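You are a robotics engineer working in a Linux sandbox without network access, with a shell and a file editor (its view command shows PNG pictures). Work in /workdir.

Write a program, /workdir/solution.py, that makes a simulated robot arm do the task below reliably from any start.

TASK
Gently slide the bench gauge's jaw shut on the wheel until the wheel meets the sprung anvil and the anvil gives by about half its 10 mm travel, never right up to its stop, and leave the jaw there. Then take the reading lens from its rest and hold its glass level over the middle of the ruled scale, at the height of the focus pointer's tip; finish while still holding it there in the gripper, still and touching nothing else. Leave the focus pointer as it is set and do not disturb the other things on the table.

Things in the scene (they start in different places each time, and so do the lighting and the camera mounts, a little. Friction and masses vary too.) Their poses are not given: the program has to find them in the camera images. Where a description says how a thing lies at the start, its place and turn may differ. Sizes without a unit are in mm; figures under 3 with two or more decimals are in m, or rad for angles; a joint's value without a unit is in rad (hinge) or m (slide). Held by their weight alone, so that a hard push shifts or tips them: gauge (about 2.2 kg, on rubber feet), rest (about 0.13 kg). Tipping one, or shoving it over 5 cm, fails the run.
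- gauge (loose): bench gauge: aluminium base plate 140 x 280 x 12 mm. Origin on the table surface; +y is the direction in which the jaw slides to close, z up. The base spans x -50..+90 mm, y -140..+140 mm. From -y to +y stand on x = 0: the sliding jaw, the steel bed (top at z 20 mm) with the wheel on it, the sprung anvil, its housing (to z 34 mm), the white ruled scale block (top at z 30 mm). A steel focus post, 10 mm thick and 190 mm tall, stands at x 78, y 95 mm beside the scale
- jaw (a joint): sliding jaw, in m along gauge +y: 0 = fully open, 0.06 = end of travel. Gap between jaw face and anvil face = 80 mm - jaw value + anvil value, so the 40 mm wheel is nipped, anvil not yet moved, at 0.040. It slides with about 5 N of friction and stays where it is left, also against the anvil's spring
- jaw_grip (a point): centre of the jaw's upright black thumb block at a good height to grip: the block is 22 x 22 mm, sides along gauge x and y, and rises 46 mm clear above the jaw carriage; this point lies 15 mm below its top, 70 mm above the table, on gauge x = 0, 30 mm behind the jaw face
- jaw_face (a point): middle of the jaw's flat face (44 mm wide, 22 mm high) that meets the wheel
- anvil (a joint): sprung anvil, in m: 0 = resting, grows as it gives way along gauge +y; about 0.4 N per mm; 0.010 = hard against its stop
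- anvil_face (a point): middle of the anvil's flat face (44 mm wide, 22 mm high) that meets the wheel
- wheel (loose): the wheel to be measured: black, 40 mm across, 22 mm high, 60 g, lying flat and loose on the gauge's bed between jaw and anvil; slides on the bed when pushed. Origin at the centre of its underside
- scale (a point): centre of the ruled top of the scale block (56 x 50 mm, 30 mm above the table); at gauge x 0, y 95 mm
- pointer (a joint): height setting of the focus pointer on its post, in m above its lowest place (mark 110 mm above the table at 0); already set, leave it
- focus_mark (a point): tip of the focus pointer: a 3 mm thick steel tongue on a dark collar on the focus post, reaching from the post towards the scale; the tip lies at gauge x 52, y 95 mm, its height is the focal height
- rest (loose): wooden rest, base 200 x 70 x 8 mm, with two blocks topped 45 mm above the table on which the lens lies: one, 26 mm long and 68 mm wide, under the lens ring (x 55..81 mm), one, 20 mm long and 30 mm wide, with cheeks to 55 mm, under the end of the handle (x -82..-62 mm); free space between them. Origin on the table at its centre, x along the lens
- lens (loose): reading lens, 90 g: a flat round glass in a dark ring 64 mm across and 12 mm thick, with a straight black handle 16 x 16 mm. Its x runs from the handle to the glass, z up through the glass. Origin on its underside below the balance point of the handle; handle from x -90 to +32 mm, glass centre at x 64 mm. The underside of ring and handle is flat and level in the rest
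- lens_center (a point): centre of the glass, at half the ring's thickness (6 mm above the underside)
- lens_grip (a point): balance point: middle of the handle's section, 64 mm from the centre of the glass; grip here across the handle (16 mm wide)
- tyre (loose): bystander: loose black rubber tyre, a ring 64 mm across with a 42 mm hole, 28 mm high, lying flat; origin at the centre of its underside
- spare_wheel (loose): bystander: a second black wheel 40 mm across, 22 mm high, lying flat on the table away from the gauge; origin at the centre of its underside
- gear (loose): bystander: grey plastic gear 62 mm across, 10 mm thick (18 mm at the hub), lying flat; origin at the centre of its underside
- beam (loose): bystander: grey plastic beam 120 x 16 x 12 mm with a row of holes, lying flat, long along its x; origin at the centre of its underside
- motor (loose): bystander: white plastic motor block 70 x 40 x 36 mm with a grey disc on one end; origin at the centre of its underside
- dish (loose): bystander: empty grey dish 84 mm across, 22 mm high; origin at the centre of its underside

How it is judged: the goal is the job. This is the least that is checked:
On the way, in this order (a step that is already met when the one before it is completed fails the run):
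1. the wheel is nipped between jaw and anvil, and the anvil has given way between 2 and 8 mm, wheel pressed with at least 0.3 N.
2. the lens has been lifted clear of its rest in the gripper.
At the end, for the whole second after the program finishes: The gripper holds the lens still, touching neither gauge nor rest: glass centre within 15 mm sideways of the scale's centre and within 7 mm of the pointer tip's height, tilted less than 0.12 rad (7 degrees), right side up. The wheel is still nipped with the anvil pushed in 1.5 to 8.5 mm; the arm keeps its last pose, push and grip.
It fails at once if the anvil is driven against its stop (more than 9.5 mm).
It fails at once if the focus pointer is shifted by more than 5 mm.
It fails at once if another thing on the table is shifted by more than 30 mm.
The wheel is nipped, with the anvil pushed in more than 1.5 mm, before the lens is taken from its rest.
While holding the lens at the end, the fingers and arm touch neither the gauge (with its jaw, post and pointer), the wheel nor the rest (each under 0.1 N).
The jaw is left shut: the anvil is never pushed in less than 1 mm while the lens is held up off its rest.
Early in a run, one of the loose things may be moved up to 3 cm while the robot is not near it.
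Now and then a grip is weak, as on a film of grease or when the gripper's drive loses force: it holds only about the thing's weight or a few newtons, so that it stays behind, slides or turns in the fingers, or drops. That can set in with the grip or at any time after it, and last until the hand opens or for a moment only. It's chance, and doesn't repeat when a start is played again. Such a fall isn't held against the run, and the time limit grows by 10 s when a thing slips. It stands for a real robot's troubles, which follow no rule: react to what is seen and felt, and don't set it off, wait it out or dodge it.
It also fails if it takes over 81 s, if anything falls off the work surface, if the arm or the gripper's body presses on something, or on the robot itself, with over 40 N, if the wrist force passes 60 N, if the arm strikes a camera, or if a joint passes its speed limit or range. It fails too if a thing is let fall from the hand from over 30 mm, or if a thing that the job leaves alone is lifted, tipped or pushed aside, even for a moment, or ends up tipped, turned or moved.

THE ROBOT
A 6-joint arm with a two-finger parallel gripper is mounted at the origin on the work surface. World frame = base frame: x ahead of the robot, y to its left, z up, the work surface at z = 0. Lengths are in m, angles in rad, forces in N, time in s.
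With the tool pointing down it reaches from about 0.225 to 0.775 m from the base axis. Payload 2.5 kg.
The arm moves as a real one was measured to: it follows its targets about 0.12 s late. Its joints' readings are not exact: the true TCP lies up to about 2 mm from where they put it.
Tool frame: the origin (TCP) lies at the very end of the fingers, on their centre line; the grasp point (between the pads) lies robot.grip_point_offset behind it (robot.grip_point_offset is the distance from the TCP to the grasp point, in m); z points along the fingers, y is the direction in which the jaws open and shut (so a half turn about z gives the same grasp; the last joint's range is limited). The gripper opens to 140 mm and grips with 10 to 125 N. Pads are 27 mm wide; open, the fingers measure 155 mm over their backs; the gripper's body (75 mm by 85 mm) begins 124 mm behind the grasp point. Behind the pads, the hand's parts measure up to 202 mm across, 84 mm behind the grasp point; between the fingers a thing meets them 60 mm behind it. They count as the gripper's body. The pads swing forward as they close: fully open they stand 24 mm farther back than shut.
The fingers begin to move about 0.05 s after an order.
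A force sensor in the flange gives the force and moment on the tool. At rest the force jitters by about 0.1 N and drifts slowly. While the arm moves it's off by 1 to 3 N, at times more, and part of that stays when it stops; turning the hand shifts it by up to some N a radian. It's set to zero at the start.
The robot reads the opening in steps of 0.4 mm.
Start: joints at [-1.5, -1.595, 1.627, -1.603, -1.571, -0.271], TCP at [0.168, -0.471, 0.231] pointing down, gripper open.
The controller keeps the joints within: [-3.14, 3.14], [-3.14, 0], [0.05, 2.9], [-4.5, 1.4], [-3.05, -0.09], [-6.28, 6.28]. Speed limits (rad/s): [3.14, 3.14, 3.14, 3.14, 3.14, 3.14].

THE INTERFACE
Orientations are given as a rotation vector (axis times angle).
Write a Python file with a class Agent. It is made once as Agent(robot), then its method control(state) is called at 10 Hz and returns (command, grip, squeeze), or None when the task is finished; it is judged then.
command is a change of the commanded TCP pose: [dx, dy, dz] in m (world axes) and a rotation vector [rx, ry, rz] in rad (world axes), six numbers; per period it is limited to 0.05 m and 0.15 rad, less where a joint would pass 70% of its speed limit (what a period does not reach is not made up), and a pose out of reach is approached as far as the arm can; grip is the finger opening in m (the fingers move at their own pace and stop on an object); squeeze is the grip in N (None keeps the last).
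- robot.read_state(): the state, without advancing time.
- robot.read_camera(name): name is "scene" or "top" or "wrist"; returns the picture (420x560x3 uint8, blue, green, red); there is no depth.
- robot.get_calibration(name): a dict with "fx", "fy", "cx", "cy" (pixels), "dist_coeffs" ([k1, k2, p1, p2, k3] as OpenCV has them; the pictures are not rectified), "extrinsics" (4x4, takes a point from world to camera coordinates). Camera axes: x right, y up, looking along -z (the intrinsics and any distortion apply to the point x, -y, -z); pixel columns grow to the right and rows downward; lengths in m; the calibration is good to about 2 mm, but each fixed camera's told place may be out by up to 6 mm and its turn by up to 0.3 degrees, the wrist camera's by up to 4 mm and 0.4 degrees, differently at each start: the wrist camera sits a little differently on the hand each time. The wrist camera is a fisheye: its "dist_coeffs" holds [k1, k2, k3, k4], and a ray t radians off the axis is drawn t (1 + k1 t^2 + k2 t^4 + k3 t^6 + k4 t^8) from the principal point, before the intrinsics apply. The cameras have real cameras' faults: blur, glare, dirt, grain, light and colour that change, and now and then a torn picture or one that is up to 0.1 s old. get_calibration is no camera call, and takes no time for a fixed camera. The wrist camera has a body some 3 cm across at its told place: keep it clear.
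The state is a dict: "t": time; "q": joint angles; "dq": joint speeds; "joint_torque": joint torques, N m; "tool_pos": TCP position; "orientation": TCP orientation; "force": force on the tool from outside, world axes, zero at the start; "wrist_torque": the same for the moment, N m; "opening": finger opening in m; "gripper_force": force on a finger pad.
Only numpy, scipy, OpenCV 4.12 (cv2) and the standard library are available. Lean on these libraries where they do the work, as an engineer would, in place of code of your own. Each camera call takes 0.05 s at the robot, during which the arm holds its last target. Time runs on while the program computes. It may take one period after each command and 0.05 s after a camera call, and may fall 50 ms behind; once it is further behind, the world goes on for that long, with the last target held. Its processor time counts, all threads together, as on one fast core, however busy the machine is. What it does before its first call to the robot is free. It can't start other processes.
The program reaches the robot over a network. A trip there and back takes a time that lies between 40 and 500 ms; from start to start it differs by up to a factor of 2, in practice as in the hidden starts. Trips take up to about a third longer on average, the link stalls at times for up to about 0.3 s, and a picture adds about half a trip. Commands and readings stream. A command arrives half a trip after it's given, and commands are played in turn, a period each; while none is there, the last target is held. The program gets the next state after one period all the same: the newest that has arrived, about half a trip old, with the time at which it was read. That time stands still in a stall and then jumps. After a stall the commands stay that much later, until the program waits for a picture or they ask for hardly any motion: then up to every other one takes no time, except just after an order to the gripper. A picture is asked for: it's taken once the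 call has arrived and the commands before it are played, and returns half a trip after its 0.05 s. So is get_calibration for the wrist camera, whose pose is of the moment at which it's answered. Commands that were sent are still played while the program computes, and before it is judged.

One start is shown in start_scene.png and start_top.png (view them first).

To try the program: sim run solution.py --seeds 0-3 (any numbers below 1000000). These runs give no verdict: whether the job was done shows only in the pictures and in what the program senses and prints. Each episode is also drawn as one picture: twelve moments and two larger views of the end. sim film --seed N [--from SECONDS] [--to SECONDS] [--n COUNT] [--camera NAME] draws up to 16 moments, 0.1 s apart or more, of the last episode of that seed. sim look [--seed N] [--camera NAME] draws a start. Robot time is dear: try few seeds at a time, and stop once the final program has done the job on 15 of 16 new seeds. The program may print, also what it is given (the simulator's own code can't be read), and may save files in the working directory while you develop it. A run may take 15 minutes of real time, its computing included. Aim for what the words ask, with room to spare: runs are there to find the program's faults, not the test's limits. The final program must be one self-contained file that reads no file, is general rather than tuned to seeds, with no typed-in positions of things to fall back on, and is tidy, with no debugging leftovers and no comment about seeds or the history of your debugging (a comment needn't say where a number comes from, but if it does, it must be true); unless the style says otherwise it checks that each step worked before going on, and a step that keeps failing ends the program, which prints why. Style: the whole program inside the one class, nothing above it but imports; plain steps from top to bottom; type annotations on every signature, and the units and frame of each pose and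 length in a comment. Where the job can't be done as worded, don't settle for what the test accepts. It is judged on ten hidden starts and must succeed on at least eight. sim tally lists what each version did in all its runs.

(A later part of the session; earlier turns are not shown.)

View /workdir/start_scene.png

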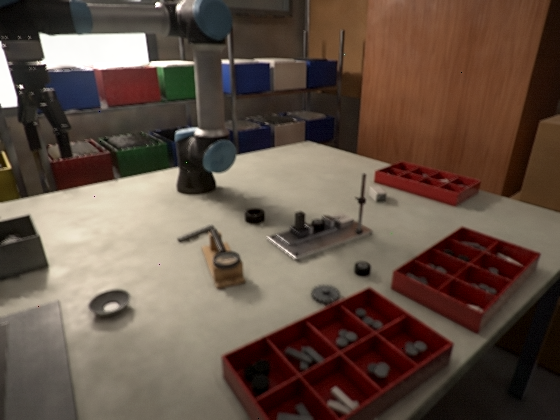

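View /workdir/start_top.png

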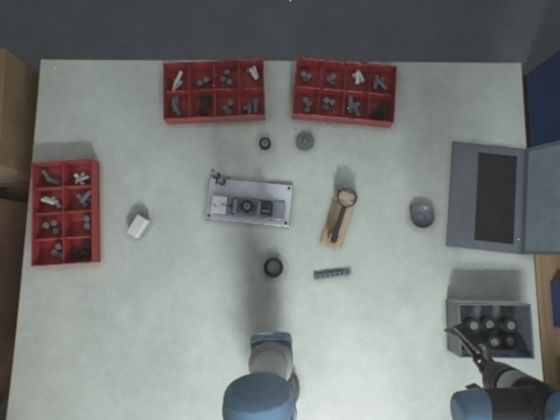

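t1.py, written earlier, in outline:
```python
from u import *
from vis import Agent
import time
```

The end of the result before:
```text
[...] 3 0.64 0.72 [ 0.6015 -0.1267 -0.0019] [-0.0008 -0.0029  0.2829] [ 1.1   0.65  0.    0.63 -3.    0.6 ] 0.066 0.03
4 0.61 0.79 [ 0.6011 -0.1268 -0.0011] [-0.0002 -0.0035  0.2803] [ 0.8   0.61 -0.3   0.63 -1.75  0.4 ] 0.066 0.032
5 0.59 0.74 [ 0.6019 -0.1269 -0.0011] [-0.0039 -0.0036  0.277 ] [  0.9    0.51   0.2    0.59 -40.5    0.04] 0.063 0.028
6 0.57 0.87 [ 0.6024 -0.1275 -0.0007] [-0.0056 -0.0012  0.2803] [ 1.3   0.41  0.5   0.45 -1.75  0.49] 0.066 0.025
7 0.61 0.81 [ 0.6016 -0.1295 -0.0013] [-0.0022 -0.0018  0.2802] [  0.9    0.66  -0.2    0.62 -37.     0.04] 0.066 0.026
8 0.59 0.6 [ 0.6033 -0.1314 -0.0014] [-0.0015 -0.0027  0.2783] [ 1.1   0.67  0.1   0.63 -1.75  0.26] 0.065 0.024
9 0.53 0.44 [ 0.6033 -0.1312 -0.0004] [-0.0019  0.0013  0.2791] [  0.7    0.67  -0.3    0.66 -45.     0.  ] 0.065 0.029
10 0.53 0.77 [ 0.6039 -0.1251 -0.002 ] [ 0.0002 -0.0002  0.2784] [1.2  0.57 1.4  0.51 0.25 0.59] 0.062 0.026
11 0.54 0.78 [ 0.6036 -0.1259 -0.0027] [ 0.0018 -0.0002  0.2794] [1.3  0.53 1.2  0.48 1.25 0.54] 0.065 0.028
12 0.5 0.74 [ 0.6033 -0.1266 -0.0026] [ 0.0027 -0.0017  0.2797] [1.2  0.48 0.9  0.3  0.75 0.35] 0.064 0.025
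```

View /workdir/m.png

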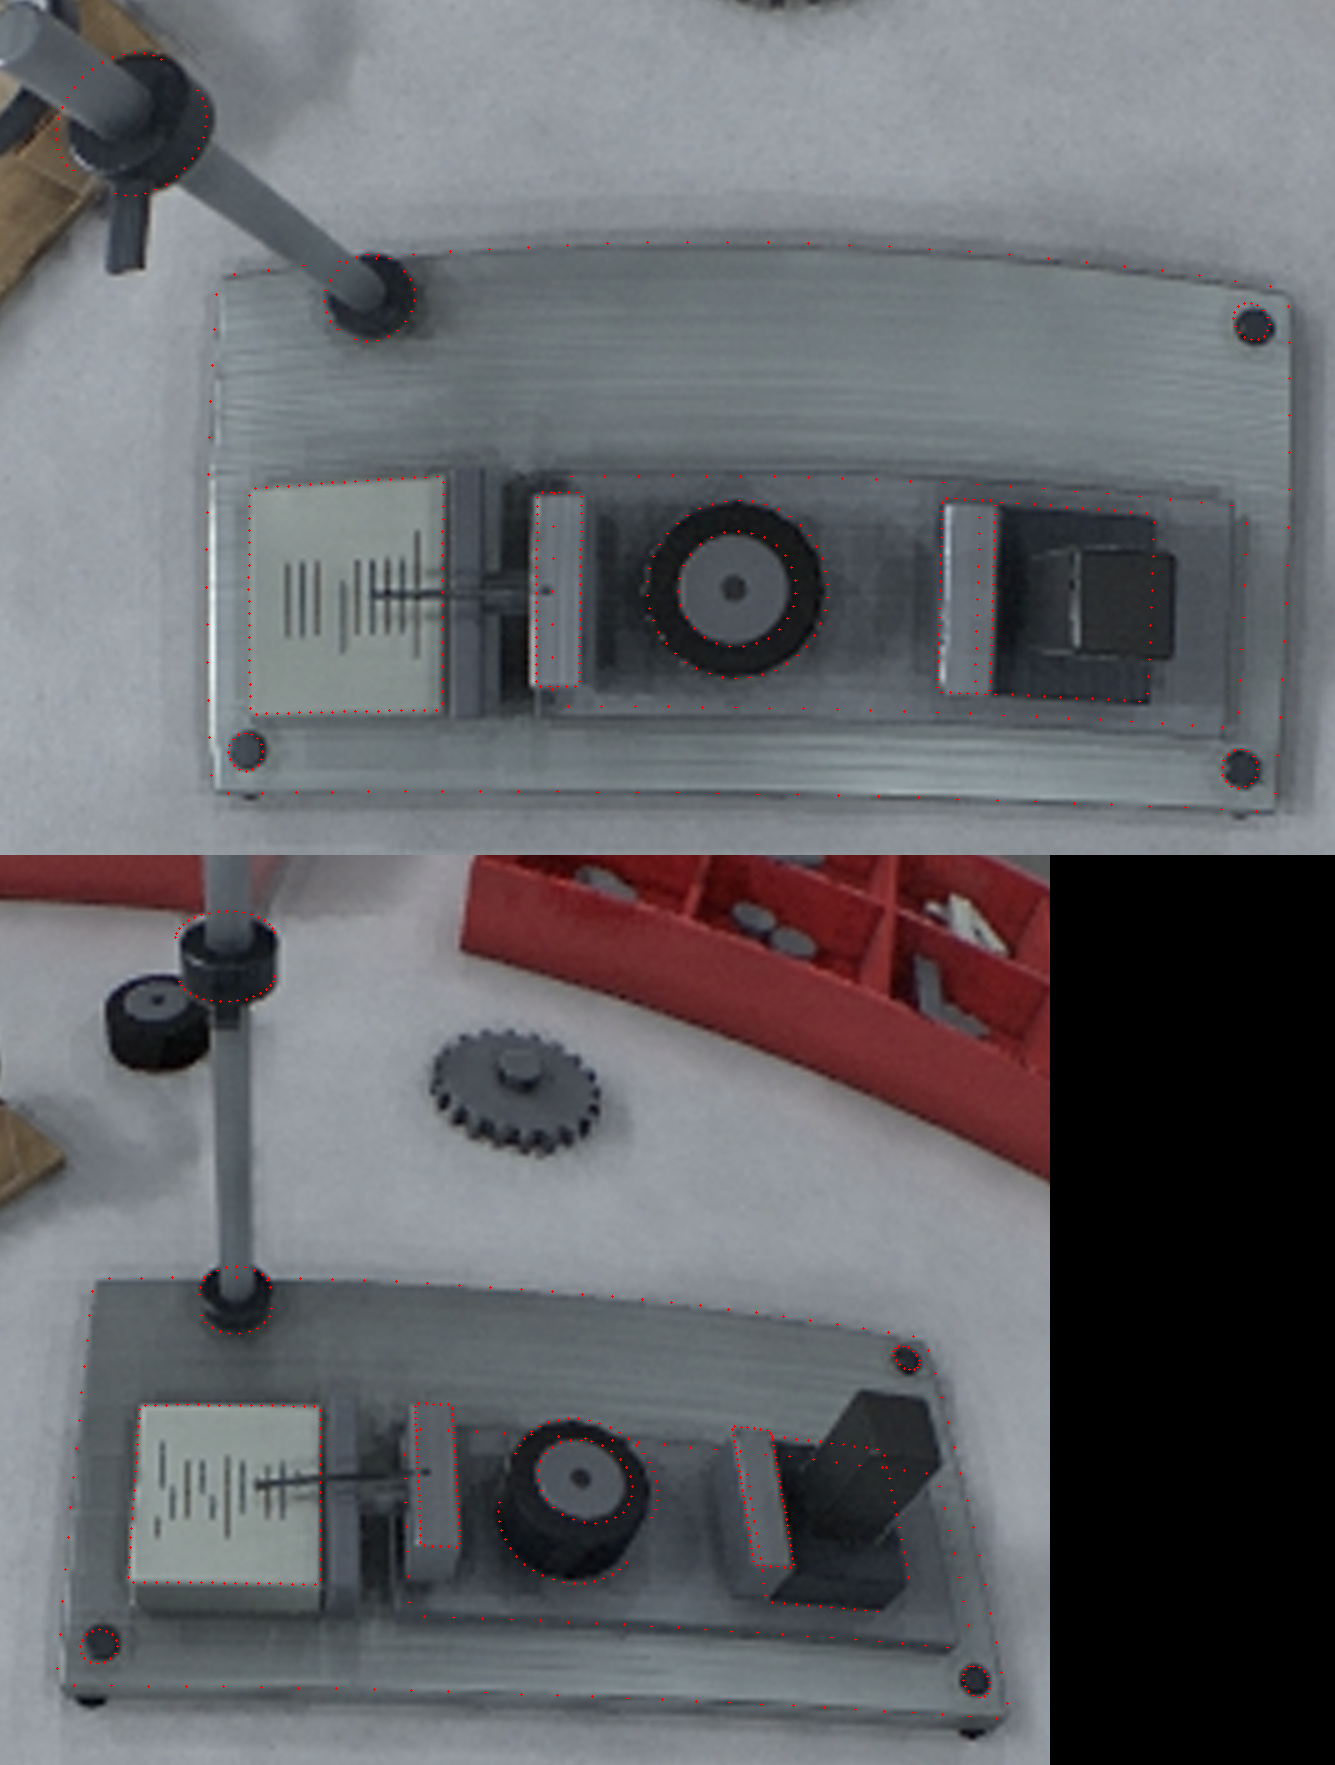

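```bash
cd /workdir; cat > t2.py <<'E'
from t1 import *
G=pickle.load(open('d/G.pk','rb'))
dims=dict(sx0=-28,sx1=28,sy0=70,sy1=120,s1x=78,s1y=-129,s2x=-39,s2y=-129,s3x=-39,s3y=129,sr=5,sz=13,fx=78,fy=95,fr=11,fz=19,ay0=36,ay1=46,az=42,jy0=-57,jy1=-45,jz=42,hx=0,hy=1,hr=13,hz=42,wr=20,cz0=143,cz1=155,cr=11,bx=29,by0=-125,cy=-95,baz=12)
def model(x):
    g=type('o',(),dict(zip(dims,x)))
    def B(xs,ys,zs,s,k):
        w=b((0,1000),(0,1000),zs,s,1000/k); w[:,0]=(xs[0]+w[:,0]*(xs[1]-xs[0]))/1e3; w[:,1]=(ys[0]+w[:,1]*(ys[1]-ys[0]))/1e3; return w
    def C(c,r,zs,s,k): return d(c,r,zs,s,2*np.pi*r/k)
    return np.vstack([B((-50,90),(-140,140),(g.baz,g.baz),0,25),B((g.sx0,g.sx1),(g.sy0,g.sy1),(30,30),-1,15),C((g.s1x,g.s1y),g.sr,(g.sz,g.sz),1,16),C((g.s2x,g.s2y),g.sr,(g.sz,g.sz),1,16),C((g.s3x,g.s3y),g.sr,(g.sz,g.sz),1,16),C((g.fx,g.fy),g.fr,(12,g.fz),1,24),
     B((-22,22),(g.ay0,g.ay1),(g.az,g.az),-1,10),B((-22,22),(g.jy0,g.jy1),(g.jz,g.jz),-1,10),C((g.hx,g.hy),g.hr,(g.hz,g.hz),-1,24),C((g.hx,g.hy),g.wr,(20,42),1,24),C((g.fx,g.fy),g.cr,(g.cz0,g.cz1),1,24),B((-g.bx,g.bx),(g.by0,300),(12,20),1,40)[np.r_[0:40,80:95,120:135]],B((-22,22),(g.cy,-57),(20,39),1,10)[:10]])
ids=list(range(3,13)); nd=len(dims)
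x0=np.r_[list(dims.values()),np.zeros(6*len(ids))]; x=x0.copy()
def ps(x,k): e=x[nd+6*k:nd+6*k+6]; return G[ids[k]]@T(e[:3]/1e3,e[3:]/1e3)
for reach in (2,1.5,1.2):
    W=model(x);fd=[];sh=np.arange(-reach,reach+.01,.125)
    for k,i in enumerate(ids):
        pts,px,n=A.edges(V[i],W,ps(x,k));c=A.contrast(V[i],px+sh[:,None,None]*n,n,W[:,6]);j=c.argmax(0);ok=(c.max(0)>.015)&(j>0)&(j<len(sh)-1)
        fd.append((ok,px+sh[j,None]*n,n))
    def f(x):
        W=model(x);r=[]
        for k,i in enumerate(ids):
            ok,t,n=fd[k];r.append(np.sum((A.project(V[i],A.apply(ps(x,k),A.outline(V[i],W,ps(x,k))))-t)*n,1)[ok])
        return np.concatenate(r+[(x-x0)*.1])
    r=least_squares(f,x,loss='soft_l1',f_scale=.3,diff_step=None,max_nfev=12);x=r.x;print(np.std(r.fun))
print({k:round(float(v),1) for k,v in zip(dims,x)})
for k,i in enumerate(ids): h=ps(x,k);print(i,h[:3,3],R.from_matrix(h[:3,:3]).as_rotvec())
E
OMP_NUM_THREADS=1 python3 t2.py
cat > t3.py <<'E'
from t1 import *
ring=np.vstack([d((64,0),32,(0,12),1),d((64,0),-27.5,(0,12),1)]); handle=b((-90,32),(-8,8),(0,16),1)
L=np.vstack([ring,handle])
s,g=A.search(V[0],L,np.array([.55,0,0.045]),.4,np.radians(np.arange(-180,180,5)),.003);print(s,g[:3,3],R.from_matrix(g[:3,:3]).as_rotvec())
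ims=[]
for i in (10,11,12):
    s,h=A.search(V[i],L,g[:3,3],.05,np.arctan2(g[1,0],g[0,0])+np.radians(np.arange(-10,10.1,2)),.002)
    q,h=A.fit([V[i]],L,h,[.02,.02,.003,.005,.005,.1]);print(s,q,h[:3,3],R.from_matrix(h[:3,:3]).as_rotvec())
ims.append(draw(12,[(L,h)],5))
st=D[9][3];Tt=T(st['tool_pos'],st['orientation'])
fing=b((-7.5,7.5),(0,30),(-13.5,13.5),1,1.5)
Tf=Tt@np.array([[0,0,1,0],[-1,0,0,0],[0,-1,0,0],[0,0,0,1.]])
ims.append(draw(4,[(fing,T(D[4][3]['tool_pos'],D[4][3]['orientation'])@np.linalg.inv(Tt)@Tf)],14,2.5))
H=max(i.shape[0] for i in ims);cv2.imwrite('m.png',np.hstack([np.pad(i,((0,H-i.shape[0]),(0,0),(0,0))) for i in ims]))
print([d[3]['opening'] for d in D])
E
python3 t3.py
```

View /workdir/m.png

```text
0.5309431225707206
0.4533704077747232
0.3991277565255644
{'sx0': -28.2, 'sx1': 27.9, 'sy0': 71.0, 'sy1': 120.9, 's1x': 78.1, 's1y': -129.7, 's2x': -38.9, 's2y': -130.0, 's3x': -38.4, 's3y': 128.6, 'sr': 5.1, 'sz': 13.4, 'fx': 78.1, 'fy': 95.0, 'fr': 10.4, 'fz': 21.7, 'ay0': 35.3, 'ay1': 47.6, 'az': 42.3, 'jy0': -57.7, 'jy1': -44.8, 'jz': 40.6, 'hx': 0.3, 'hy': 1.6, 'hr': 12.3, 'hz': 42.9, 'wr': 19.4, 'cz0': 144.5, 'cz1': 156.0, 'cr': 10.7, 'bx': 31.2, 'by0': -126.0, 'cy': -95.6, 'baz': 11.8}
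3 [ 0.6012 -0.127  -0.0044] [ 0.0026 -0.0037  0.2783]
4 [ 0.6011 -0.1272 -0.0021] [ 0.01   -0.0074  0.2784]
5 [ 0.6021 -0.1275 -0.002 ] [-0.0013 -0.0134  0.2766]
6 [ 0.604  -0.1277 -0.0031] [-0.0025 -0.006   0.2827]
7 [ 0.6016 -0.1297 -0.0027] [ 0.0027 -0.0132  0.2786]
8 [ 0.6032 -0.1314 -0.0026] [ 0.0025 -0.0054  0.2781]
9 [ 0.6034 -0.1315 -0.0026] [-0.0042 -0.0201  0.2784]
10 [ 0.6038 -0.1258 -0.0037] [ 0.0047 -0.0029  0.2801]
11 [ 0.6036 -0.1263 -0.0034] [ 0.0048 -0.0005  0.2805]
12 [ 0.6036 -0.1267 -0.0023] [ 0.0025 -0.0008  0.2806]
0.6198355555534363 [0.637 0.153 0.045] [ 0.      0.     -0.6109]
0.7386385202407837 0.8393782383419689 [0.6423 0.1484 0.043 ] [ 0.0019 -0.0005 -0.5503]
0.7398702502250671 0.7564766839378239 [0.6423 0.148  0.0419] [ 0.0023 -0.001  -0.5527]
0.7373896837234497 0.6321243523316062 [0.6421 0.1479 0.0421] [ 0.0023 -0.0009 -0.5603]
[0.139875, 0.139875, 0.139875, 0.0, 0.0, 0.0, 0.0, 0.0, 0.0, 0.0, 0.049982, 0.049982, 0.049982, 0.049982, 0.049982]
```

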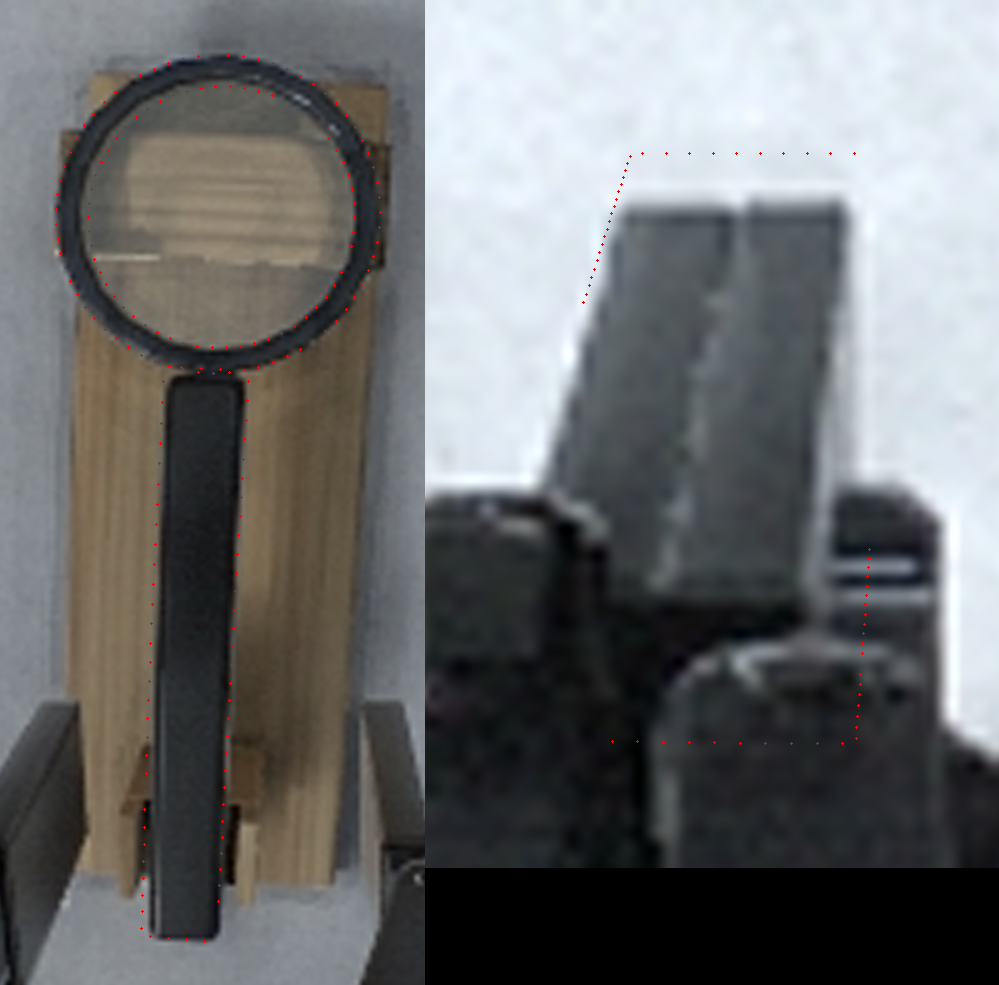

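```bash
cd /workdir; cat > solution.py <<'E'
from __future__ import annotations

from collections.abc import Generator, Sequence
from typing import Any, NamedTuple

import cv2
import numpy as np
from scipy.optimize import least_squares
from scipy.spatial.transform import Rotation


class Agent:
    """Shuts the gauge's jaw on the wheel, then holds the lens over the scale. job() lists the steps.

    Lengths are in m and angles in rad unless a comment says mm. A pose is a 4x4 matrix that takes
    points from a thing's own frame to the world frame, unless its comment names another frame.
    Steps that move the arm are generators which yield one command per control period.
    """

    class Failure(Exception):
        """A step that could not be made to work."""

    class View(NamedTuple):
        shade: np.ndarray       # square root of the brightness over its median
        slope: np.ndarray       # gradient of shade, per pixel
        camera: np.ndarray      # camera pose in the world; x right, y down, z ahead
        matrix: np.ndarray      # intrinsics, pixels
        distortion: np.ndarray  # four coefficients for the fisheye, five otherwise

    PERIOD = 0.1                                # s
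    SQUEEZE = 40.0                              # N
    SAFE_Z = 0.225                              # m, world: TCP height that clears the focus post
    SCALE = np.array([0.0, 0.095, 0.030])       # m, gauge frame: centre of the ruled top
    POST = np.array([0.078, 0.095, 0.0])        # m, gauge frame: foot of the focus post
    THUMB_BACK = -0.086                         # m, gauge y: back of the thumb block, jaw open
    PUSH_Z = 0.063                              # m, gauge z: TCP height behind the thumb block
    NIP = 0.040                                 # m, jaw value at which the wheel is just nipped
    GIVE = 0.005                                # m, wanted anvil value
    GLASS = np.array([0.064, 0.0, 0.006])       # m, lens frame: centre of the glass
    REST_Z = 0.045                              # m, world: underside of the lens on its rest
    HANDLE = 0.016                              # m, width and height of the handle
    PAD = 0.0135                                # m, tool x: half the width of a pad

    def __init__(self, robot: Any) -> None:
        self.robot = robot
        self.steps = self.job()
        self.state: dict = {}
        self.opening = 0.0                      # m, commanded finger opening
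        self.tool = np.eye(4)                   # commanded TCP pose in the world
        self.mount = np.eye(4)                  # wrist camera pose in the tool frame
        self.optics: dict = {}                  # wrist camera calibration

        # Edge models, in mm. Sizes that the task does not give were measured in wrist pictures.
        # Gauge frame, with every joint at 0 and the wheel at the origin:
        self.fixed_edges = np.vstack([
            self.box((-49.3, 89.3), (-139, 139), (12, 12), 0, 10),              # base plate
            self.box((-28, 28), (70, 120), (30, 30), -1, 3),                    # scale
            self.disc((78, 95), 10.3, (12, 21), 1, 3),                          # foot of the post
            *[self.disc(at, 5, (13, 13), 1, 2) for at in ((78, -128), (-38, -128), (-38, 128))]])  # screws
        self.anvil_edges = self.box((-22, 22), (35, 47), (42, 42), -1, 2)
        self.jaw_edges = np.vstack([self.box((-22, 22), (-57, -45), (42, 42), -1, 2),
                                    self.box((-22, 22), (-95, -57), (20, 39), 1, 5)])
        self.wheel_edges = np.vstack([self.disc((0, 0), 12.3, (42.5, 42.5), -1, 3),
                                      self.disc((0, 0), 19.5, (20, 42), 1, 4)])
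        self.bed_edges = self.box((-30, 30), (-125, 68), (12, 20), 1, 8)
        # Gauge frame, with the pointer's tip at z = 0:
        self.collar_edges = self.disc((78, 95), 10.7, (-5.8, 5.8), 1, 1.5)
        # Lens frame:
        self.lens_edges = np.vstack([self.disc((64, 0), 31.8, (0.5, 11.5), 1, 3),
                                     self.disc((64, 0), -28.2, (0.5, 11.5), 1, 3),
                                     self.box((-90, 31), (-7.8, 7.8), (0.5, 15.5), 1, 3)])
        # Outline of the shut pads as the wrist camera sees them; x, y, z = tool -y, -z, +x:
        self.finger_edges = self.box((-7, 7), (0, 30), (13.5, 13.5), 1, 1)
        self.finger_edges = self.finger_edges[self.finger_edges[:, 5] <= 0]

    def control(self, state: dict) -> tuple | None:
        self.state = state
        try:
            return next(self.steps, None)
        except self.Failure as why:
            print(f"Stopped: {why}")
            return None

    # ------------------------------------------------------------------ the job

    def job(self) -> Generator:
        self.tool = self.tool_pose(self.state)
        self.optics = self.robot.get_calibration("wrist")
        self.mount = np.linalg.inv(self.tool) @ self.camera_pose(self.optics)

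        gauge = self.find_from_above("gauge", self.gauge_edges(0.0), 0.0)
        lens = self.find_from_above("lens", self.lens_edges, self.REST_Z)
        gauge, focus = yield from self.survey_gauge(gauge)
        gauge = yield from self.shut_jaw(gauge)

        for attempt in range(4):
            lens = yield from self.locate_lens(lens)
            held = yield from self.pick_lens(lens)
            if held is not None:
                held = yield from self.hold_over_scale(gauge, focus, held)
            if held is not None:
                return
            raise self.Failure("lost")

    def survey_gauge(self, gauge: np.ndarray) -> Generator:
        """Returns the gauge's pose and the height of the pointer's tip (m, world z)."""
        heights = np.arange(0.104, 0.186, 0.00025)
        views, scores = [], []
        # TCP places in the gauge frame, m
        for place in ((-0.05, 0.0, self.SAFE_Z), (-0.04, -0.06, 0.14), (-0.06, -0.02, 0.14), (-0.02, -0.1, 0.16)):
            yield from self.move(self.hand(gauge, place))
            view, gauge = yield from self.look_at_gauge(gauge, 0.0)
            views.append(view)
            scores.append(self.scan(view, self.collar_edges, gauge, self.grid([0], [0], heights)))
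            score = np.mean(scores, axis=0)
            focus = heights[score.argmax()]
            agreeing = sum(abs(heights[each.argmax()] - focus) < 0.003 for each in scores)
            self.note("focus", [heights[each.argmax()] for each in scores], [each.max() for each in scores], focus)
            if agreeing >= 2 and score.max() > 0.15:
                self.align_camera(views)
                return gauge, focus
        raise self.Failure("the focus pointer's height could not be read")

    def align_camera(self, views: list[Agent.View]) -> None:
        """Corrects the wrist camera's told place from where it sees the shut fingertips."""
        fingers = np.array([[0, 0, 1, 0], [-1, 0, 0, 0], [0, -1, 0, 0], [0, 0, 0, 1.0]])  # in the tool frame
        steps = np.arange(-0.007, 0.0071, 0.00035)
        shifts = self.grid(steps, [0], steps)   # m, fingers' frame
        score = np.mean([self.scan(view._replace(camera=self.mount), self.finger_edges, fingers, shifts)
                         for view in views], axis=0)
        self.note("mount", fingers[:3, :3] @ shifts[score.argmax()], score.max())
        if score.max() < 0.25:
            raise self.Failure("the wrist camera does not show the fingertips")
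        self.mount[:3, 3] -= fingers[:3, :3] @ shifts[score.argmax()]

    def shut_jaw(self, gauge: np.ndarray) -> Generator:
        """Pushes the thumb block with the shut fingers, looking after each push. Returns the gauge's pose."""
        behind = self.THUMB_BACK - self.PAD     # m, gauge y of the TCP when it touches the open jaw
        yield from self.move(self.hand(gauge, (0, behind - 0.015, 0.125), np.pi / 2))
        view, gauge = yield from self.look_at_gauge(gauge, 0.0)
        jaw, anvil = self.read_gauge(view, gauge)
        yield from self.move(self.hand(gauge, (0, behind + jaw - 0.012, 0.125), np.pi / 2))
        if not (yield from self.move(self.hand(gauge, (0, behind + jaw - 0.012, self.PUSH_Z), np.pi / 2), 0.08, 12)):
            raise self.Failure("the fingers met something on their way down behind the thumb block")

        push = self.NIP - 0.002 - jaw + 0.012   # m, along gauge y; the first push stops short of the nip
        for _ in range(7):
            goal = self.pose(push * gauge[:3, 1]) @ self.tool
            if not (yield from self.move(goal, 0.025 if push > 0.015 else 0.008, 20)):
                raise self.Failure("the jaw does not slide")
            view, gauge = yield from self.look_at_gauge(gauge, jaw)
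            jaw, anvil = self.read_gauge(view, gauge)
            missing = self.GIVE - max(anvil, jaw - self.NIP) if jaw > self.NIP else self.NIP + self.GIVE - jaw
            if missing < 0.0006:
                break
            push = missing if missing < 0.003 else missing - 0.0015

        yield from self.move(self.pose(-0.008 * gauge[:3, 1]) @ self.tool, 0.04)
        view, gauge = yield from self.look_at_gauge(gauge, jaw)
        self.check_nip(view, gauge)
        return gauge

    def check_nip(self, view: Agent.View, gauge: np.ndarray) -> None:
        jaw, anvil = self.read_gauge(view, gauge)
        if abs(anvil - self.GIVE) > 0.0025 or abs(jaw - self.NIP - anvil) > 0.002:
            raise self.Failure(f"the wheel is not nipped as wanted: jaw {jaw:.4f} m, anvil {anvil:.4f} m")

    def locate_lens(self, lens: np.ndarray) -> Generator:
        self.opening = 0.045
        yield from self.rise()
        yield from self.move(self.hand(lens, (-0.02, 0, self.SAFE_Z - lens[2, 3])))
        for height in (0.075, None):
            view = yield from self.look()
            score, lens = self.search(view, self.lens_edges, lens[:3, 3], 0.05,
                                      self.yaw(lens) + np.radians(np.arange(-20, 21, 2.5)), 0.002)
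            lens[2, 3] = self.REST_Z
            quality, lens = self.fit([view], self.lens_edges, lens, (0.02, 0.02, 0.002, 0.004, 0.004, 0.1))
            self.note("lens", score, quality, lens)
            lens = self.pose(lens[:3, 3], self.yaw(lens))
            if height:
                yield from self.move(self.hand(lens, (-0.01, 0, height)))
        lens[2, 3] = self.REST_Z
        return lens

    def pick_lens(self, lens: np.ndarray) -> Generator:
        depth = self.HANDLE / 2 - self.robot.grip_point_offset
        yield from self.move(self.hand(lens, (0, 0, 0.035)))
        yield from self.move(self.hand(lens, (0, 0, depth)), 0.08, 12)
        self.opening = 0.0
        yield from self.wait(1.0)
        held = np.linalg.inv(self.tool) @ lens
        view = yield from self.look()
        self.in_hand(view, held)
        yield from self.move(self.pose((0, 0, 0.022)) @ self.tool, 0.06)
        view = yield from self.look()
        self.in_hand(view, held)
        return held

    def in_hand(self, view: Agent.View, held: np.ndarray) -> np.ndarray:
        edges = self.lens_edges[self.lens_edges[:, 0] > 0.015]
        quality, lens = self.fit([view], edges, self.tool @ held, (0.01, 0.002, 0.005, 0.01, 0.1, 0.01))
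        self.note("in hand", quality, np.linalg.inv(self.tool @ held) @ lens, self.apply(lens, self.GLASS) - self.apply(self.tool @ held, self.GLASS), self.state["opening"], self.state["gripper_force"])
        return lens

    def hold_over_scale(self, gauge: np.ndarray, focus: float, held: np.ndarray) -> Generator:
        gauge = self.pose((*gauge[:2, 3], 0), self.yaw(gauge))
        goal = gauge @ self.pose((*self.SCALE[:2], focus) - self.GLASS)
        lens = self.tool @ held
        lens[2, 3] = 0.115
        way = self.route(lens, goal, gauge)
        for stop in way:
            yield from self.move(stop @ np.linalg.inv(held), 0.2)
        for _ in range(2):
            view, gauge = yield from self.look_at_gauge(gauge, self.NIP + self.GIVE)
            self.read_gauge(view, gauge)
            lens = self.in_hand(view, held)
            self.note("final", self.apply(np.linalg.inv(gauge) @ lens, self.GLASS) - (*self.SCALE[:2], focus))
        return held

    def route(self, start: np.ndarray, goal: np.ndarray, gauge: np.ndarray) -> list[np.ndarray]:
        """Lens poses from start to goal that keep the lens and the hand away from the focus post."""
        post = self.apply(gauge, self.POST)[:2]
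        # circles that cover the ring, the hand and the handle: lens x and radius, m
        body = ((0.064, 0.035), (0.0, 0.075), (-0.07, 0.025))
        door = goal @ self.pose((-0.03, 0, 0))
        best = (np.inf, [])
        for back in (0.0, 0.04, 0.08, 0.12, 0.16):
            for wide in (0.0, 0.04, 0.08):
                way = [start, start @ self.pose((-back, 0, 0)), door @ self.pose((-wide, 0, 0))]
                passed = [self.blend(a, b, u) for a, b in zip(way, way[1:]) for u in np.linspace(0.1, 1, 10)]
                room = min(np.linalg.norm(self.apply(p, (x, 0, 0))[:2] - post) - r for p in passed for x, r in body)
                if room > 0.035:
                    return way + [goal]
        return [self.pose((0, 0, self.SAFE_Z - p[2, 3])) @ p for p in (start, door)] + [door, goal]

    def note(self, *what: Any) -> None:
        pass

    # ------------------------------------------------------------------ looking

    def find_from_above(self, name: str, edges: np.ndarray, height: float) -> np.ndarray:
        """Rough pose of a level thing whose origin is at the given height (m, world z)."""
        optics = self.robot.get_calibration("top")
        for _ in range(3):
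            view = self.make_view(self.robot.read_camera("top"), self.camera_pose(optics), optics)
            # the search covers the arm's reach ahead of its base
            score, pose = self.search(view, edges, np.array([0.5, 0, height]), 0.4,
                                      np.radians(np.arange(-180, 180, 5)), 0.004)
            self.note("top", name, score, pose)
            if score > 0.35:
                return pose
        raise self.Failure(f"the top camera does not show the {name}")

    def gauge_edges(self, jaw: float) -> np.ndarray:
        """All the gauge's edges for a given jaw value (m)."""
        slid = self.jaw_edges + [0, jaw, 0, 0, 0, 0, 0]
        return np.vstack([self.fixed_edges, self.bed_edges, self.wheel_edges, slid])

    def look_at_gauge(self, gauge: np.ndarray, jaw: float) -> Generator:
        """Returns a wrist view and the gauge's pose in it, given its last pose and jaw value (m)."""
        for _ in range(3):
            view = yield from self.look()
            score, rough = self.search(view, self.gauge_edges(jaw), np.array([*gauge[:2, 3], 0]), 0.05,
                                       self.yaw(gauge) + np.radians(np.arange(-10, 11, 2)), 0.002)
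            quality, found = self.fit([view], self.fixed_edges, rough, (0.02, 0.02, 0.003, 0.004, 0.004, 0.1))
            self.note("gauge", score, quality, found)
            if score > 0.25 and quality > 0.3:
                return view, found
        raise self.Failure("the wrist camera does not show the gauge")

    def read_gauge(self, view: Agent.View, gauge: np.ndarray) -> tuple[float, float]:
        """The jaw's and the anvil's values, m."""
        jaws, anvils = np.arange(-0.003, 0.055, 0.0001), np.arange(-0.002, 0.011, 0.0001)
        jaw = self.scan(view, self.jaw_edges, gauge, self.grid([0], jaws, [0]))
        anvil = self.scan(view, self.anvil_edges, gauge, self.grid([0], anvils, [0]))
        g = self.grid(np.arange(-.02, .02, .0005), np.arange(-.03, .03, .0005), [0])
        wheel = self.scan(view, self.wheel_edges, gauge, g)
        self.note("read", jaws[jaw.argmax()], anvils[anvil.argmax()], g[wheel.argmax()], jaw.max(), anvil.max(), wheel.max(), self.state["force"] @ gauge[:3, 1])
        return jaws[jaw.argmax()], anvils[anvil.argmax()]

    def look(self) -> Generator:
        """Lets the arm settle and returns a wrist view."""
        yield from self.wait(0.4)
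        picture = self.robot.read_camera("wrist")
        self.state = self.robot.read_state()
        return self.make_view(picture, self.tool_pose(self.state) @ self.mount, self.optics)

    def make_view(self, picture: np.ndarray, camera: np.ndarray, optics: dict) -> Agent.View:
        grey = cv2.cvtColor(picture, cv2.COLOR_BGR2GRAY).astype(np.float32)
        shade = np.sqrt(cv2.GaussianBlur(grey, (0, 0), 0.7) / max(float(np.median(grey)), 1.0))
        matrix = np.array([[optics["fx"], 0, optics["cx"]], [0, optics["fy"], optics["cy"]], [0, 0, 1]])
        return self.View(shade, self.gradient(shade), camera, matrix, np.asarray(optics["dist_coeffs"], float))

    # ------------------------------------------------------------------ edge models
    # A model has one row per point on an upright wall: x, y, bottom z, top z (m, the thing's frame),
    # the wall's outward normal (x, y), and +1 if the thing is darker than its surround, -1 if lighter,
    # 0 if it may be either.

    @staticmethod
    def box(xs: tuple, ys: tuple, zs: tuple, sign: int, step: float) -> np.ndarray:
        """Walls of a box; its spans and the step between points are in mm."""
        along_x, along_y = (np.linspace(a, b, 2 * max(2, round((b - a) / step)) + 1)[1::2] for a, b in (xs, ys))
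        rows = [[x, y, *zs, 0, side, sign] for y, side in zip(ys, (-1, 1)) for x in along_x]
        rows += [[x, y, *zs, side, 0, sign] for x, side in zip(xs, (-1, 1)) for y in along_y]
        return np.array(rows) / [1000, 1000, 1000, 1000, 1, 1, 1]

    @staticmethod
    def disc(centre: tuple, radius: float, zs: tuple, sign: int, step: float) -> np.ndarray:
        """Wall of a disc, or of a hole if the radius is negative; all lengths in mm."""
        turns = np.linspace(0, 2 * np.pi, round(2 * np.pi * abs(radius) / step), endpoint=False)
        rows = [[centre[0] + radius * c, centre[1] + radius * s, *zs, c, s, sign]
                for c, s in zip(np.cos(turns), np.sin(turns))]
        return np.array(rows) / [1000, 1000, 1000, 1000, 1, 1, 1]

    def outline(self, view: Agent.View, edges: np.ndarray, pose: np.ndarray) -> np.ndarray:
        """Silhouette points (m, the thing's frame): a wall's foot if it faces the camera, else its top."""
        eye = self.apply(np.linalg.inv(pose), view.camera[:3, 3])
        facing = np.sum((eye[:2] - edges[:, :2]) * edges[:, 4:6], axis=1) > 0
        return np.column_stack([edges[:, :2], np.where(facing, edges[:, 2], edges[:, 3])])

    def draw(self, view: Agent.View, edges: np.ndarray, pose: np.ndarray) -> tuple[np.ndarray, np.ndarray, np.ndarray]:
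        """Silhouette points (m, the thing's frame), their pixels and their outward normals in the picture."""
        points = self.outline(view, edges, pose)
        along = np.column_stack([-edges[:, 5], edges[:, 4], np.zeros(len(edges))])
        pixels = self.project(view, self.apply(pose, points))
        tangent = self.project(view, self.apply(pose, points + 1e-4 * along)) - pixels
        normals = np.column_stack([-tangent[:, 1], tangent[:, 0]])
        return points, pixels, normals / (np.linalg.norm(normals, axis=1, keepdims=True) + 1e-12)

    @staticmethod
    def project(view: Agent.View, points: np.ndarray) -> np.ndarray:
        """Wrist picture pixels of world points (m)."""
        seen = (points - view.camera[:3, 3]) @ view.camera[:3, :3]
        flat = seen[..., :2] / np.maximum(seen[..., 2:], 1e-3)
        return cv2.fisheye.distortPoints(flat.reshape(-1, 1, 2), view.matrix, view.distortion).reshape(flat.shape)

    @staticmethod
    def gradient(image: np.ndarray) -> np.ndarray:
        return np.dstack([cv2.Sobel(image, -1, 1, 0, scale=1 / 8), cv2.Sobel(image, -1, 0, 1, scale=1 / 8)])

    @staticmethod
    def contrast(view: Agent.View, pixels: np.ndarray, normals: np.ndarray, signs: np.ndarray) -> np.ndarray:
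        """Strength of the expected edge at each of a table of pixels."""
        across = np.sum(cv2.remap(view.slope, pixels.astype(np.float32), None, cv2.INTER_CUBIC) * normals, axis=-1)
        return np.where(signs == 0, np.abs(across), across * signs)

    def search(self, view: Agent.View, edges: np.ndarray, centre: np.ndarray, reach: float,
               yaws: np.ndarray, cell: float) -> tuple[float, np.ndarray]:
        """Best score and level pose within reach (m) of centre (m, world), on a map with cells of cell (m)."""
        edges = edges[edges[:, 6] != 0]
        half = int(1.15 * np.linalg.norm(edges[:, :2], axis=1).max() / cell) + 2
        span = int(reach / cell) + half
        level = centre[2] + edges[:, 3].mean()
        plane = np.array([[cell, 0, centre[0] - span * cell], [0, cell, centre[1] - span * cell],
                          [0, 0, level], [0, 0, 1]])
        rectify = cv2.fisheye.initUndistortRectifyMap if len(view.distortion) == 4 else cv2.initUndistortRectifyMap
        maps = rectify(view.matrix, view.distortion, np.linalg.inv((np.linalg.inv(view.camera) @ plane)[:3]),
                       np.eye(3), (2 * span + 1, 2 * span + 1), cv2.CV_32FC1)
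        plan = cv2.remap(view.shade, *maps, cv2.INTER_LINEAR, borderMode=cv2.BORDER_REPLICATE)
        slope = self.gradient(cv2.GaussianBlur(plan, (0, 0), 0.7))
        slope /= np.linalg.norm(slope, axis=2, keepdims=True) + 0.02

        eye = view.camera[:3, 3]
        results = []
        for yaw in yaws:
            pose = self.pose(centre, yaw)
            rays = self.apply(pose, self.outline(view, edges, pose)) - eye
            on_plan = eye + rays * (level - eye[2]) / rays[:, 2:]
            columns, rows = np.clip(np.rint((on_plan - centre)[:, :2] / cell).astype(int) + half, 0, 2 * half).T
            template = np.zeros((2 * half + 1, 2 * half + 1, 2), np.float32)
            np.add.at(template, (rows, columns), edges[:, 4:6] @ pose[:2, :2].T * edges[:, 6:] / len(edges))
            _, score, _, (column, row) = cv2.minMaxLoc(cv2.matchTemplate(slope, template, cv2.TM_CCORR))
            results.append((score, self.pose(centre + cell * np.array([column + half - span, row + half - span, 0]), yaw)))
        return max(results, key=lambda result: result[0])

    def fit(self, views: list[Agent.View], edges: np.ndarray, start: np.ndarray,
            spread: Sequence[float]) -> tuple[float, np.ndarray]:
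        """Share of the model's points that lie on picture edges, and the pose that puts them there.

        spread: how far start may be off, along (m) and about (rad) the thing's own x, y and z.
        """
        def moved(change: np.ndarray) -> np.ndarray:
            step = np.eye(4)
            step[:3, 3] = (change * spread)[:3]
            step[:3, :3] = cv2.Rodrigues((change * spread)[3:])[0]
            return start @ step

        def misses(change: np.ndarray) -> np.ndarray:
            pose = moved(change)
            return np.concatenate([np.sum((self.project(view, self.apply(pose, points)) - targets) * normals, axis=1)
                                   for view, points, targets, normals in matches])

        def cost(change: np.ndarray) -> np.ndarray:
            miss = misses(change) / (0.3 * reach)
            return np.concatenate([0.5 * np.sign(miss) * np.sqrt(np.log1p(miss ** 2)), change])

        change = np.zeros(6)
        for reach in (4.0, 2.5, 1.5):           # pixels to either side of the outline
            shifts = np.arange(-reach, reach + 0.01, 0.125)
            matches = []
            for view in views:
                points, pixels, normals = self.draw(view, edges, moved(change))
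                strength = self.contrast(view, pixels + shifts[:, None, None] * normals, normals, edges[:, 6])
                shift = shifts[strength.argmax(axis=0)]
                good = (strength.max(axis=0) > 0.012) & (np.abs(shift) < reach)
                if good.sum() < 6:
                    return 0.0, start
                matches.append((view, points[good], (pixels + shift[:, None] * normals)[good], normals[good]))
            change = least_squares(cost, change, method="lm", max_nfev=60, ftol=1e-4).x
        return np.sum(np.abs(misses(change)) < 0.8) / (len(edges) * len(views)), moved(change)

    def scan(self, view: Agent.View, edges: np.ndarray, pose: np.ndarray, shifts: np.ndarray) -> np.ndarray:
        """Score of a model for each of its shifts (m, in the frame given by pose)."""
        points, _, normals = self.draw(view, edges, pose @ self.pose(shifts.mean(axis=0)))
        pixels = self.project(view, self.apply(pose, points + shifts[:, None]))
        strength = self.contrast(view, pixels, normals, edges[:, 6])
        return np.mean(strength / (np.abs(strength) + 0.05), axis=1)

    # ------------------------------------------------------------------ moving

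    def move(self, goal: np.ndarray, speed: float = 0.35, limit: float = np.inf) -> Generator:
        """Takes the TCP smoothly to a world pose at up to speed (m/s).

        Returns False, short of the goal, if the force on the tool changes by more than limit (N).
        """
        start, force = self.tool, np.array(self.state["force"])
        way = self.difference(start, goal)
        distance, angle = np.linalg.norm(way[:3]), np.linalg.norm(way[3:])
        # half a cosine wave, at up to 1.1 rad/s and about 1 m/s^2
        duration = max(np.pi / 2 * distance / speed, np.pi / 2 * angle / 1.1, np.sqrt(5 * distance))
        for phase in np.linspace(0, np.pi, int(np.ceil(duration / self.PERIOD)) + 1)[1:]:
            if np.linalg.norm(self.state["force"] - force) > limit:
                return False
            target = self.blend(start, goal, (1 - np.cos(phase)) / 2)
            command, self.tool = self.difference(self.tool, target), target
            yield command, self.opening, self.SQUEEZE
        return True

    def rise(self) -> Generator:
        yield from self.move(self.pose((0, 0, max(0.0, self.SAFE_Z - self.tool[2, 3]))) @ self.tool)

    def wait(self, seconds: float) -> Generator:
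        for _ in range(round(seconds / self.PERIOD)):
            yield np.zeros(6), self.opening, self.SQUEEZE

    # ------------------------------------------------------------------ poses

    @staticmethod
    def pose(place: Sequence[float], yaw: float = 0.0, pitch: float = 0.0, roll: float = 0.0) -> np.ndarray:
        pose = np.eye(4)
        pose[:3, :3] = Rotation.from_euler("ZYX", [yaw, pitch, roll]).as_matrix()
        pose[:3, 3] = place
        return pose

    def hand(self, thing: np.ndarray, place: Sequence[float], turn: float = 0.0) -> np.ndarray:
        """World TCP pose that points down at place (m, the thing's frame), tool x turned from the thing's x."""
        return self.pose(self.apply(thing, place), self.yaw(thing) + turn, roll=np.pi)

    def tool_pose(self, state: dict) -> np.ndarray:
        pose = self.pose(state["tool_pos"])
        pose[:3, :3] = Rotation.from_rotvec(state["orientation"]).as_matrix()
        return pose

    @staticmethod
    def camera_pose(optics: dict) -> np.ndarray:
        return np.linalg.inv(optics["extrinsics"]) @ np.diag([1.0, -1.0, -1.0, 1.0])

    @staticmethod
    def yaw(pose: np.ndarray) -> float:
        return float(np.arctan2(pose[1, 0], pose[0, 0]))

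    @staticmethod
    def apply(pose: np.ndarray, points: Sequence) -> np.ndarray:
        return np.asarray(points) @ pose[:3, :3].T + pose[:3, 3]

    @staticmethod
    def difference(start: np.ndarray, goal: np.ndarray) -> np.ndarray:
        """Shift (m) and rotation vector (rad) from one pose to another, in world axes."""
        turn = Rotation.from_matrix(goal[:3, :3] @ start[:3, :3].T)
        return np.concatenate([goal[:3, 3] - start[:3, 3], turn.as_rotvec()])

    def blend(self, start: np.ndarray, goal: np.ndarray, share: float) -> np.ndarray:
        way = share * self.difference(start, goal)
        pose = np.eye(4)
        pose[:3, 3] = start[:3, 3] + way[:3]
        pose[:3, :3] = Rotation.from_rotvec(way[3:]).as_matrix() @ start[:3, :3]
        return pose

    @staticmethod
    def grid(xs: Sequence[float], ys: Sequence[float], zs: Sequence[float]) -> np.ndarray:
        return np.stack(np.meshgrid(xs, ys, zs), axis=-1).reshape(-1, 3)
E
cat > tail.py <<'E'


import pickle as _pk, time as _tm
_Base = Agent
class Agent(_Base):
    def __init__(self, robot):
        super().__init__(robot); self.rec=[]; self.log=[]; self.notes=[]
    def note(self,*w):
        def f(a):
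            if isinstance(a,np.ndarray) and a.shape==(4,4): return str(np.round(a[:3,3]*1e3,1))+str(np.round(Rotation.from_matrix(a[:3,:3]).as_euler('ZYX'),3))
            if isinstance(a,str): return a
            return str(np.round(np.array(a,float),4))
        np.set_printoptions(suppress=True)
        print('%.1f'%self.state['t'],*[f(a) for a in w])
    def make_view(self,picture,camera,optics):
        self.rec.append(dict(im=picture,camera=camera.copy(),optics=optics,state=self.state,tool=self.tool.copy(),mount=self.mount.copy()))
        return super().make_view(picture,camera,optics)
    def control(self,state):
        self.log.append((state,self.tool.copy(),self.opening))
        out=super().control(state)
        if out is None:
            c=self.robot.get_calibration('scene'); self.make_view(self.robot.read_camera('scene'),self.camera_pose(c),c)
            name='d/r_%d.pk'%int(abs(self.rec[0]['camera'][0,3])*1e7%1e5)
            _pk.dump((self.rec,self.log),open(name,'wb')); print('saved',name)
        return out
E
cat solution.py tail.py > dev.py; sim run dev.py --seeds 2-3
```

```text
seed 2: ran (2.81 s, 0.97 s of it while the program computed)
  peaks (forces smoothed over 0.04 s; joint_speed as a share of its limit): {'wrist_N': 0.02, 'joint_speed': 0.0}
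  printed:
    0.0 top gauge 0.3398 [492. 112.   0.][-0.262  0.     0.   ]
    0.0 top gauge 0.342 [488. 112.   0.][-0.262  0.     0.   ]
    0.0 top gauge 0.3496 [488. 112.   0.][-0.262  0.     0.   ]
    Stopped: the top camera does not show the gauge
    saved d/r_97831.pk
seed 3: ran (33.92 s, 1.68 s of it while the program computed)
  peaks (forces smoothed over 0.04 s; joint_speed as a share of its limit): {'wrist_N': 8.79, 'joint_speed': 0.53}
  printed:
    0.0 top gauge 0.5685 [ 544. -288.    0.][0.087 0.    0.   ]
    0.0 top lens 0.557 [500. 268.  45.][-0.349  0.     0.   ]
    3.2 gauge 0.6614 0.7832 [ 541.1 -283.     2. ][0.055 0.    0.   ]
    3.2 focus [0.1273] [0.5969] 0.1273
    4.6 gauge 0.6598 0.8982 [ 540.6 -283.4    1.9][0.056 0.    0.001]
    4.6 focus [0.1273 0.1293] [0.5969 0.7068] 0.1288
    4.6 mount [-0.0021  0.0021  0.    ] 0.813
    7.5 gauge 0.6465 0.854 [ 540.7 -281.7    1.4][ 0.056  0.    -0.   ]
    7.5 read 0.0012 0.0 [0.0005 0.003  0.    ] 0.5865 0.6436 0.7199 -1.7309
    12.8 gauge 0.2861 0.5575 [ 539.8 -281.3    1.2][ 0.043 -0.    -0.   ]
    12.8 read 0.0377 -0.0005 [0.002 0.013 0.   ] 0.4241 0.6167 0.5741 -6.9543
    14.6 gauge 0.3959 0.7478 [ 540.8 -281.2    1.4][ 0.054  0.    -0.001]
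    14.6 read 0.0434 0.0033 [0.001 0.018 0.   ] 0.5338 0.6497 0.5646 -7.8865
    15.7 gauge 0.4928 0.7566 [ 540.8 -281.2    1.5][ 0.054  0.    -0.001]
    15.7 read 0.0448 0.0049 [0.001  0.0195 0.    ] 0.5335 0.6691 0.5649 -8.8324
    16.7 gauge 0.4975 0.7699 [ 540.8 -281.6    1.5][ 0.055  0.    -0.001]
    16.7 read 0.0447 0.0051 [0.001 0.02  0.   ] 0.575 0.6635 0.5812 -1.4176
    21.2 lens 0.7268 0.8935 [499.5 273.5  42.5][-0.302  0.     0.001]
    22.5 lens 0.7289 0.8611 [499.  272.2  43.1][-0.298  0.     0.002]
    25.5 in hand 0.8298 [-0.   0.7  5. ][-0.003  0.089  0.006] [ 0.0004  0.0004 -0.0007] 0.0145 40.7015
    26.6 in hand 0.7447 [-0.2  0.3  3.4][-0.001  0.073  0.006] [ 0.0002  0.0002 -0.0012] 0.0145 40.2107
    31.7 gauge 0.4511 0.7434 [ 543.4 -281.3    0.9][ 0.056  0.    -0.001]
    31.7 read 0.0449 0.0048 [0.0005 0.0195 0.    ] 0.5619 0.6214 0.6859 0.2164
    31.7 in hand 0.8227 [-0.2  0.4  4.5][-0.     0.089  0.006] [ 0.      0.0004 -0.0012] 0.0145 40.218
    31.7 final [-0.0024  0.0002 -0.002 ]
    32.4 gauge 0.4536 0.7611 [ 543.4 -281.3    0.8][ 0.056  0.    -0.001]
    32.4 read 0.0449 0.0048 [0.0005 0.0195 0.    ] 0.5634 0.6211 0.6852 0.0865
    32.4 in hand 0.8227 [-0.2  0.4  4.4][-0.001  0.088  0.005] [ 0.      0.0004 -0.0013] 0.0145 40.2178
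    32.4 final [-0.0024  0.0001 -0.002 ]
    saved d/r_28128.pk
seed 3 drawn, picture: /workdir/pics/film_4_3.png
2 run
```

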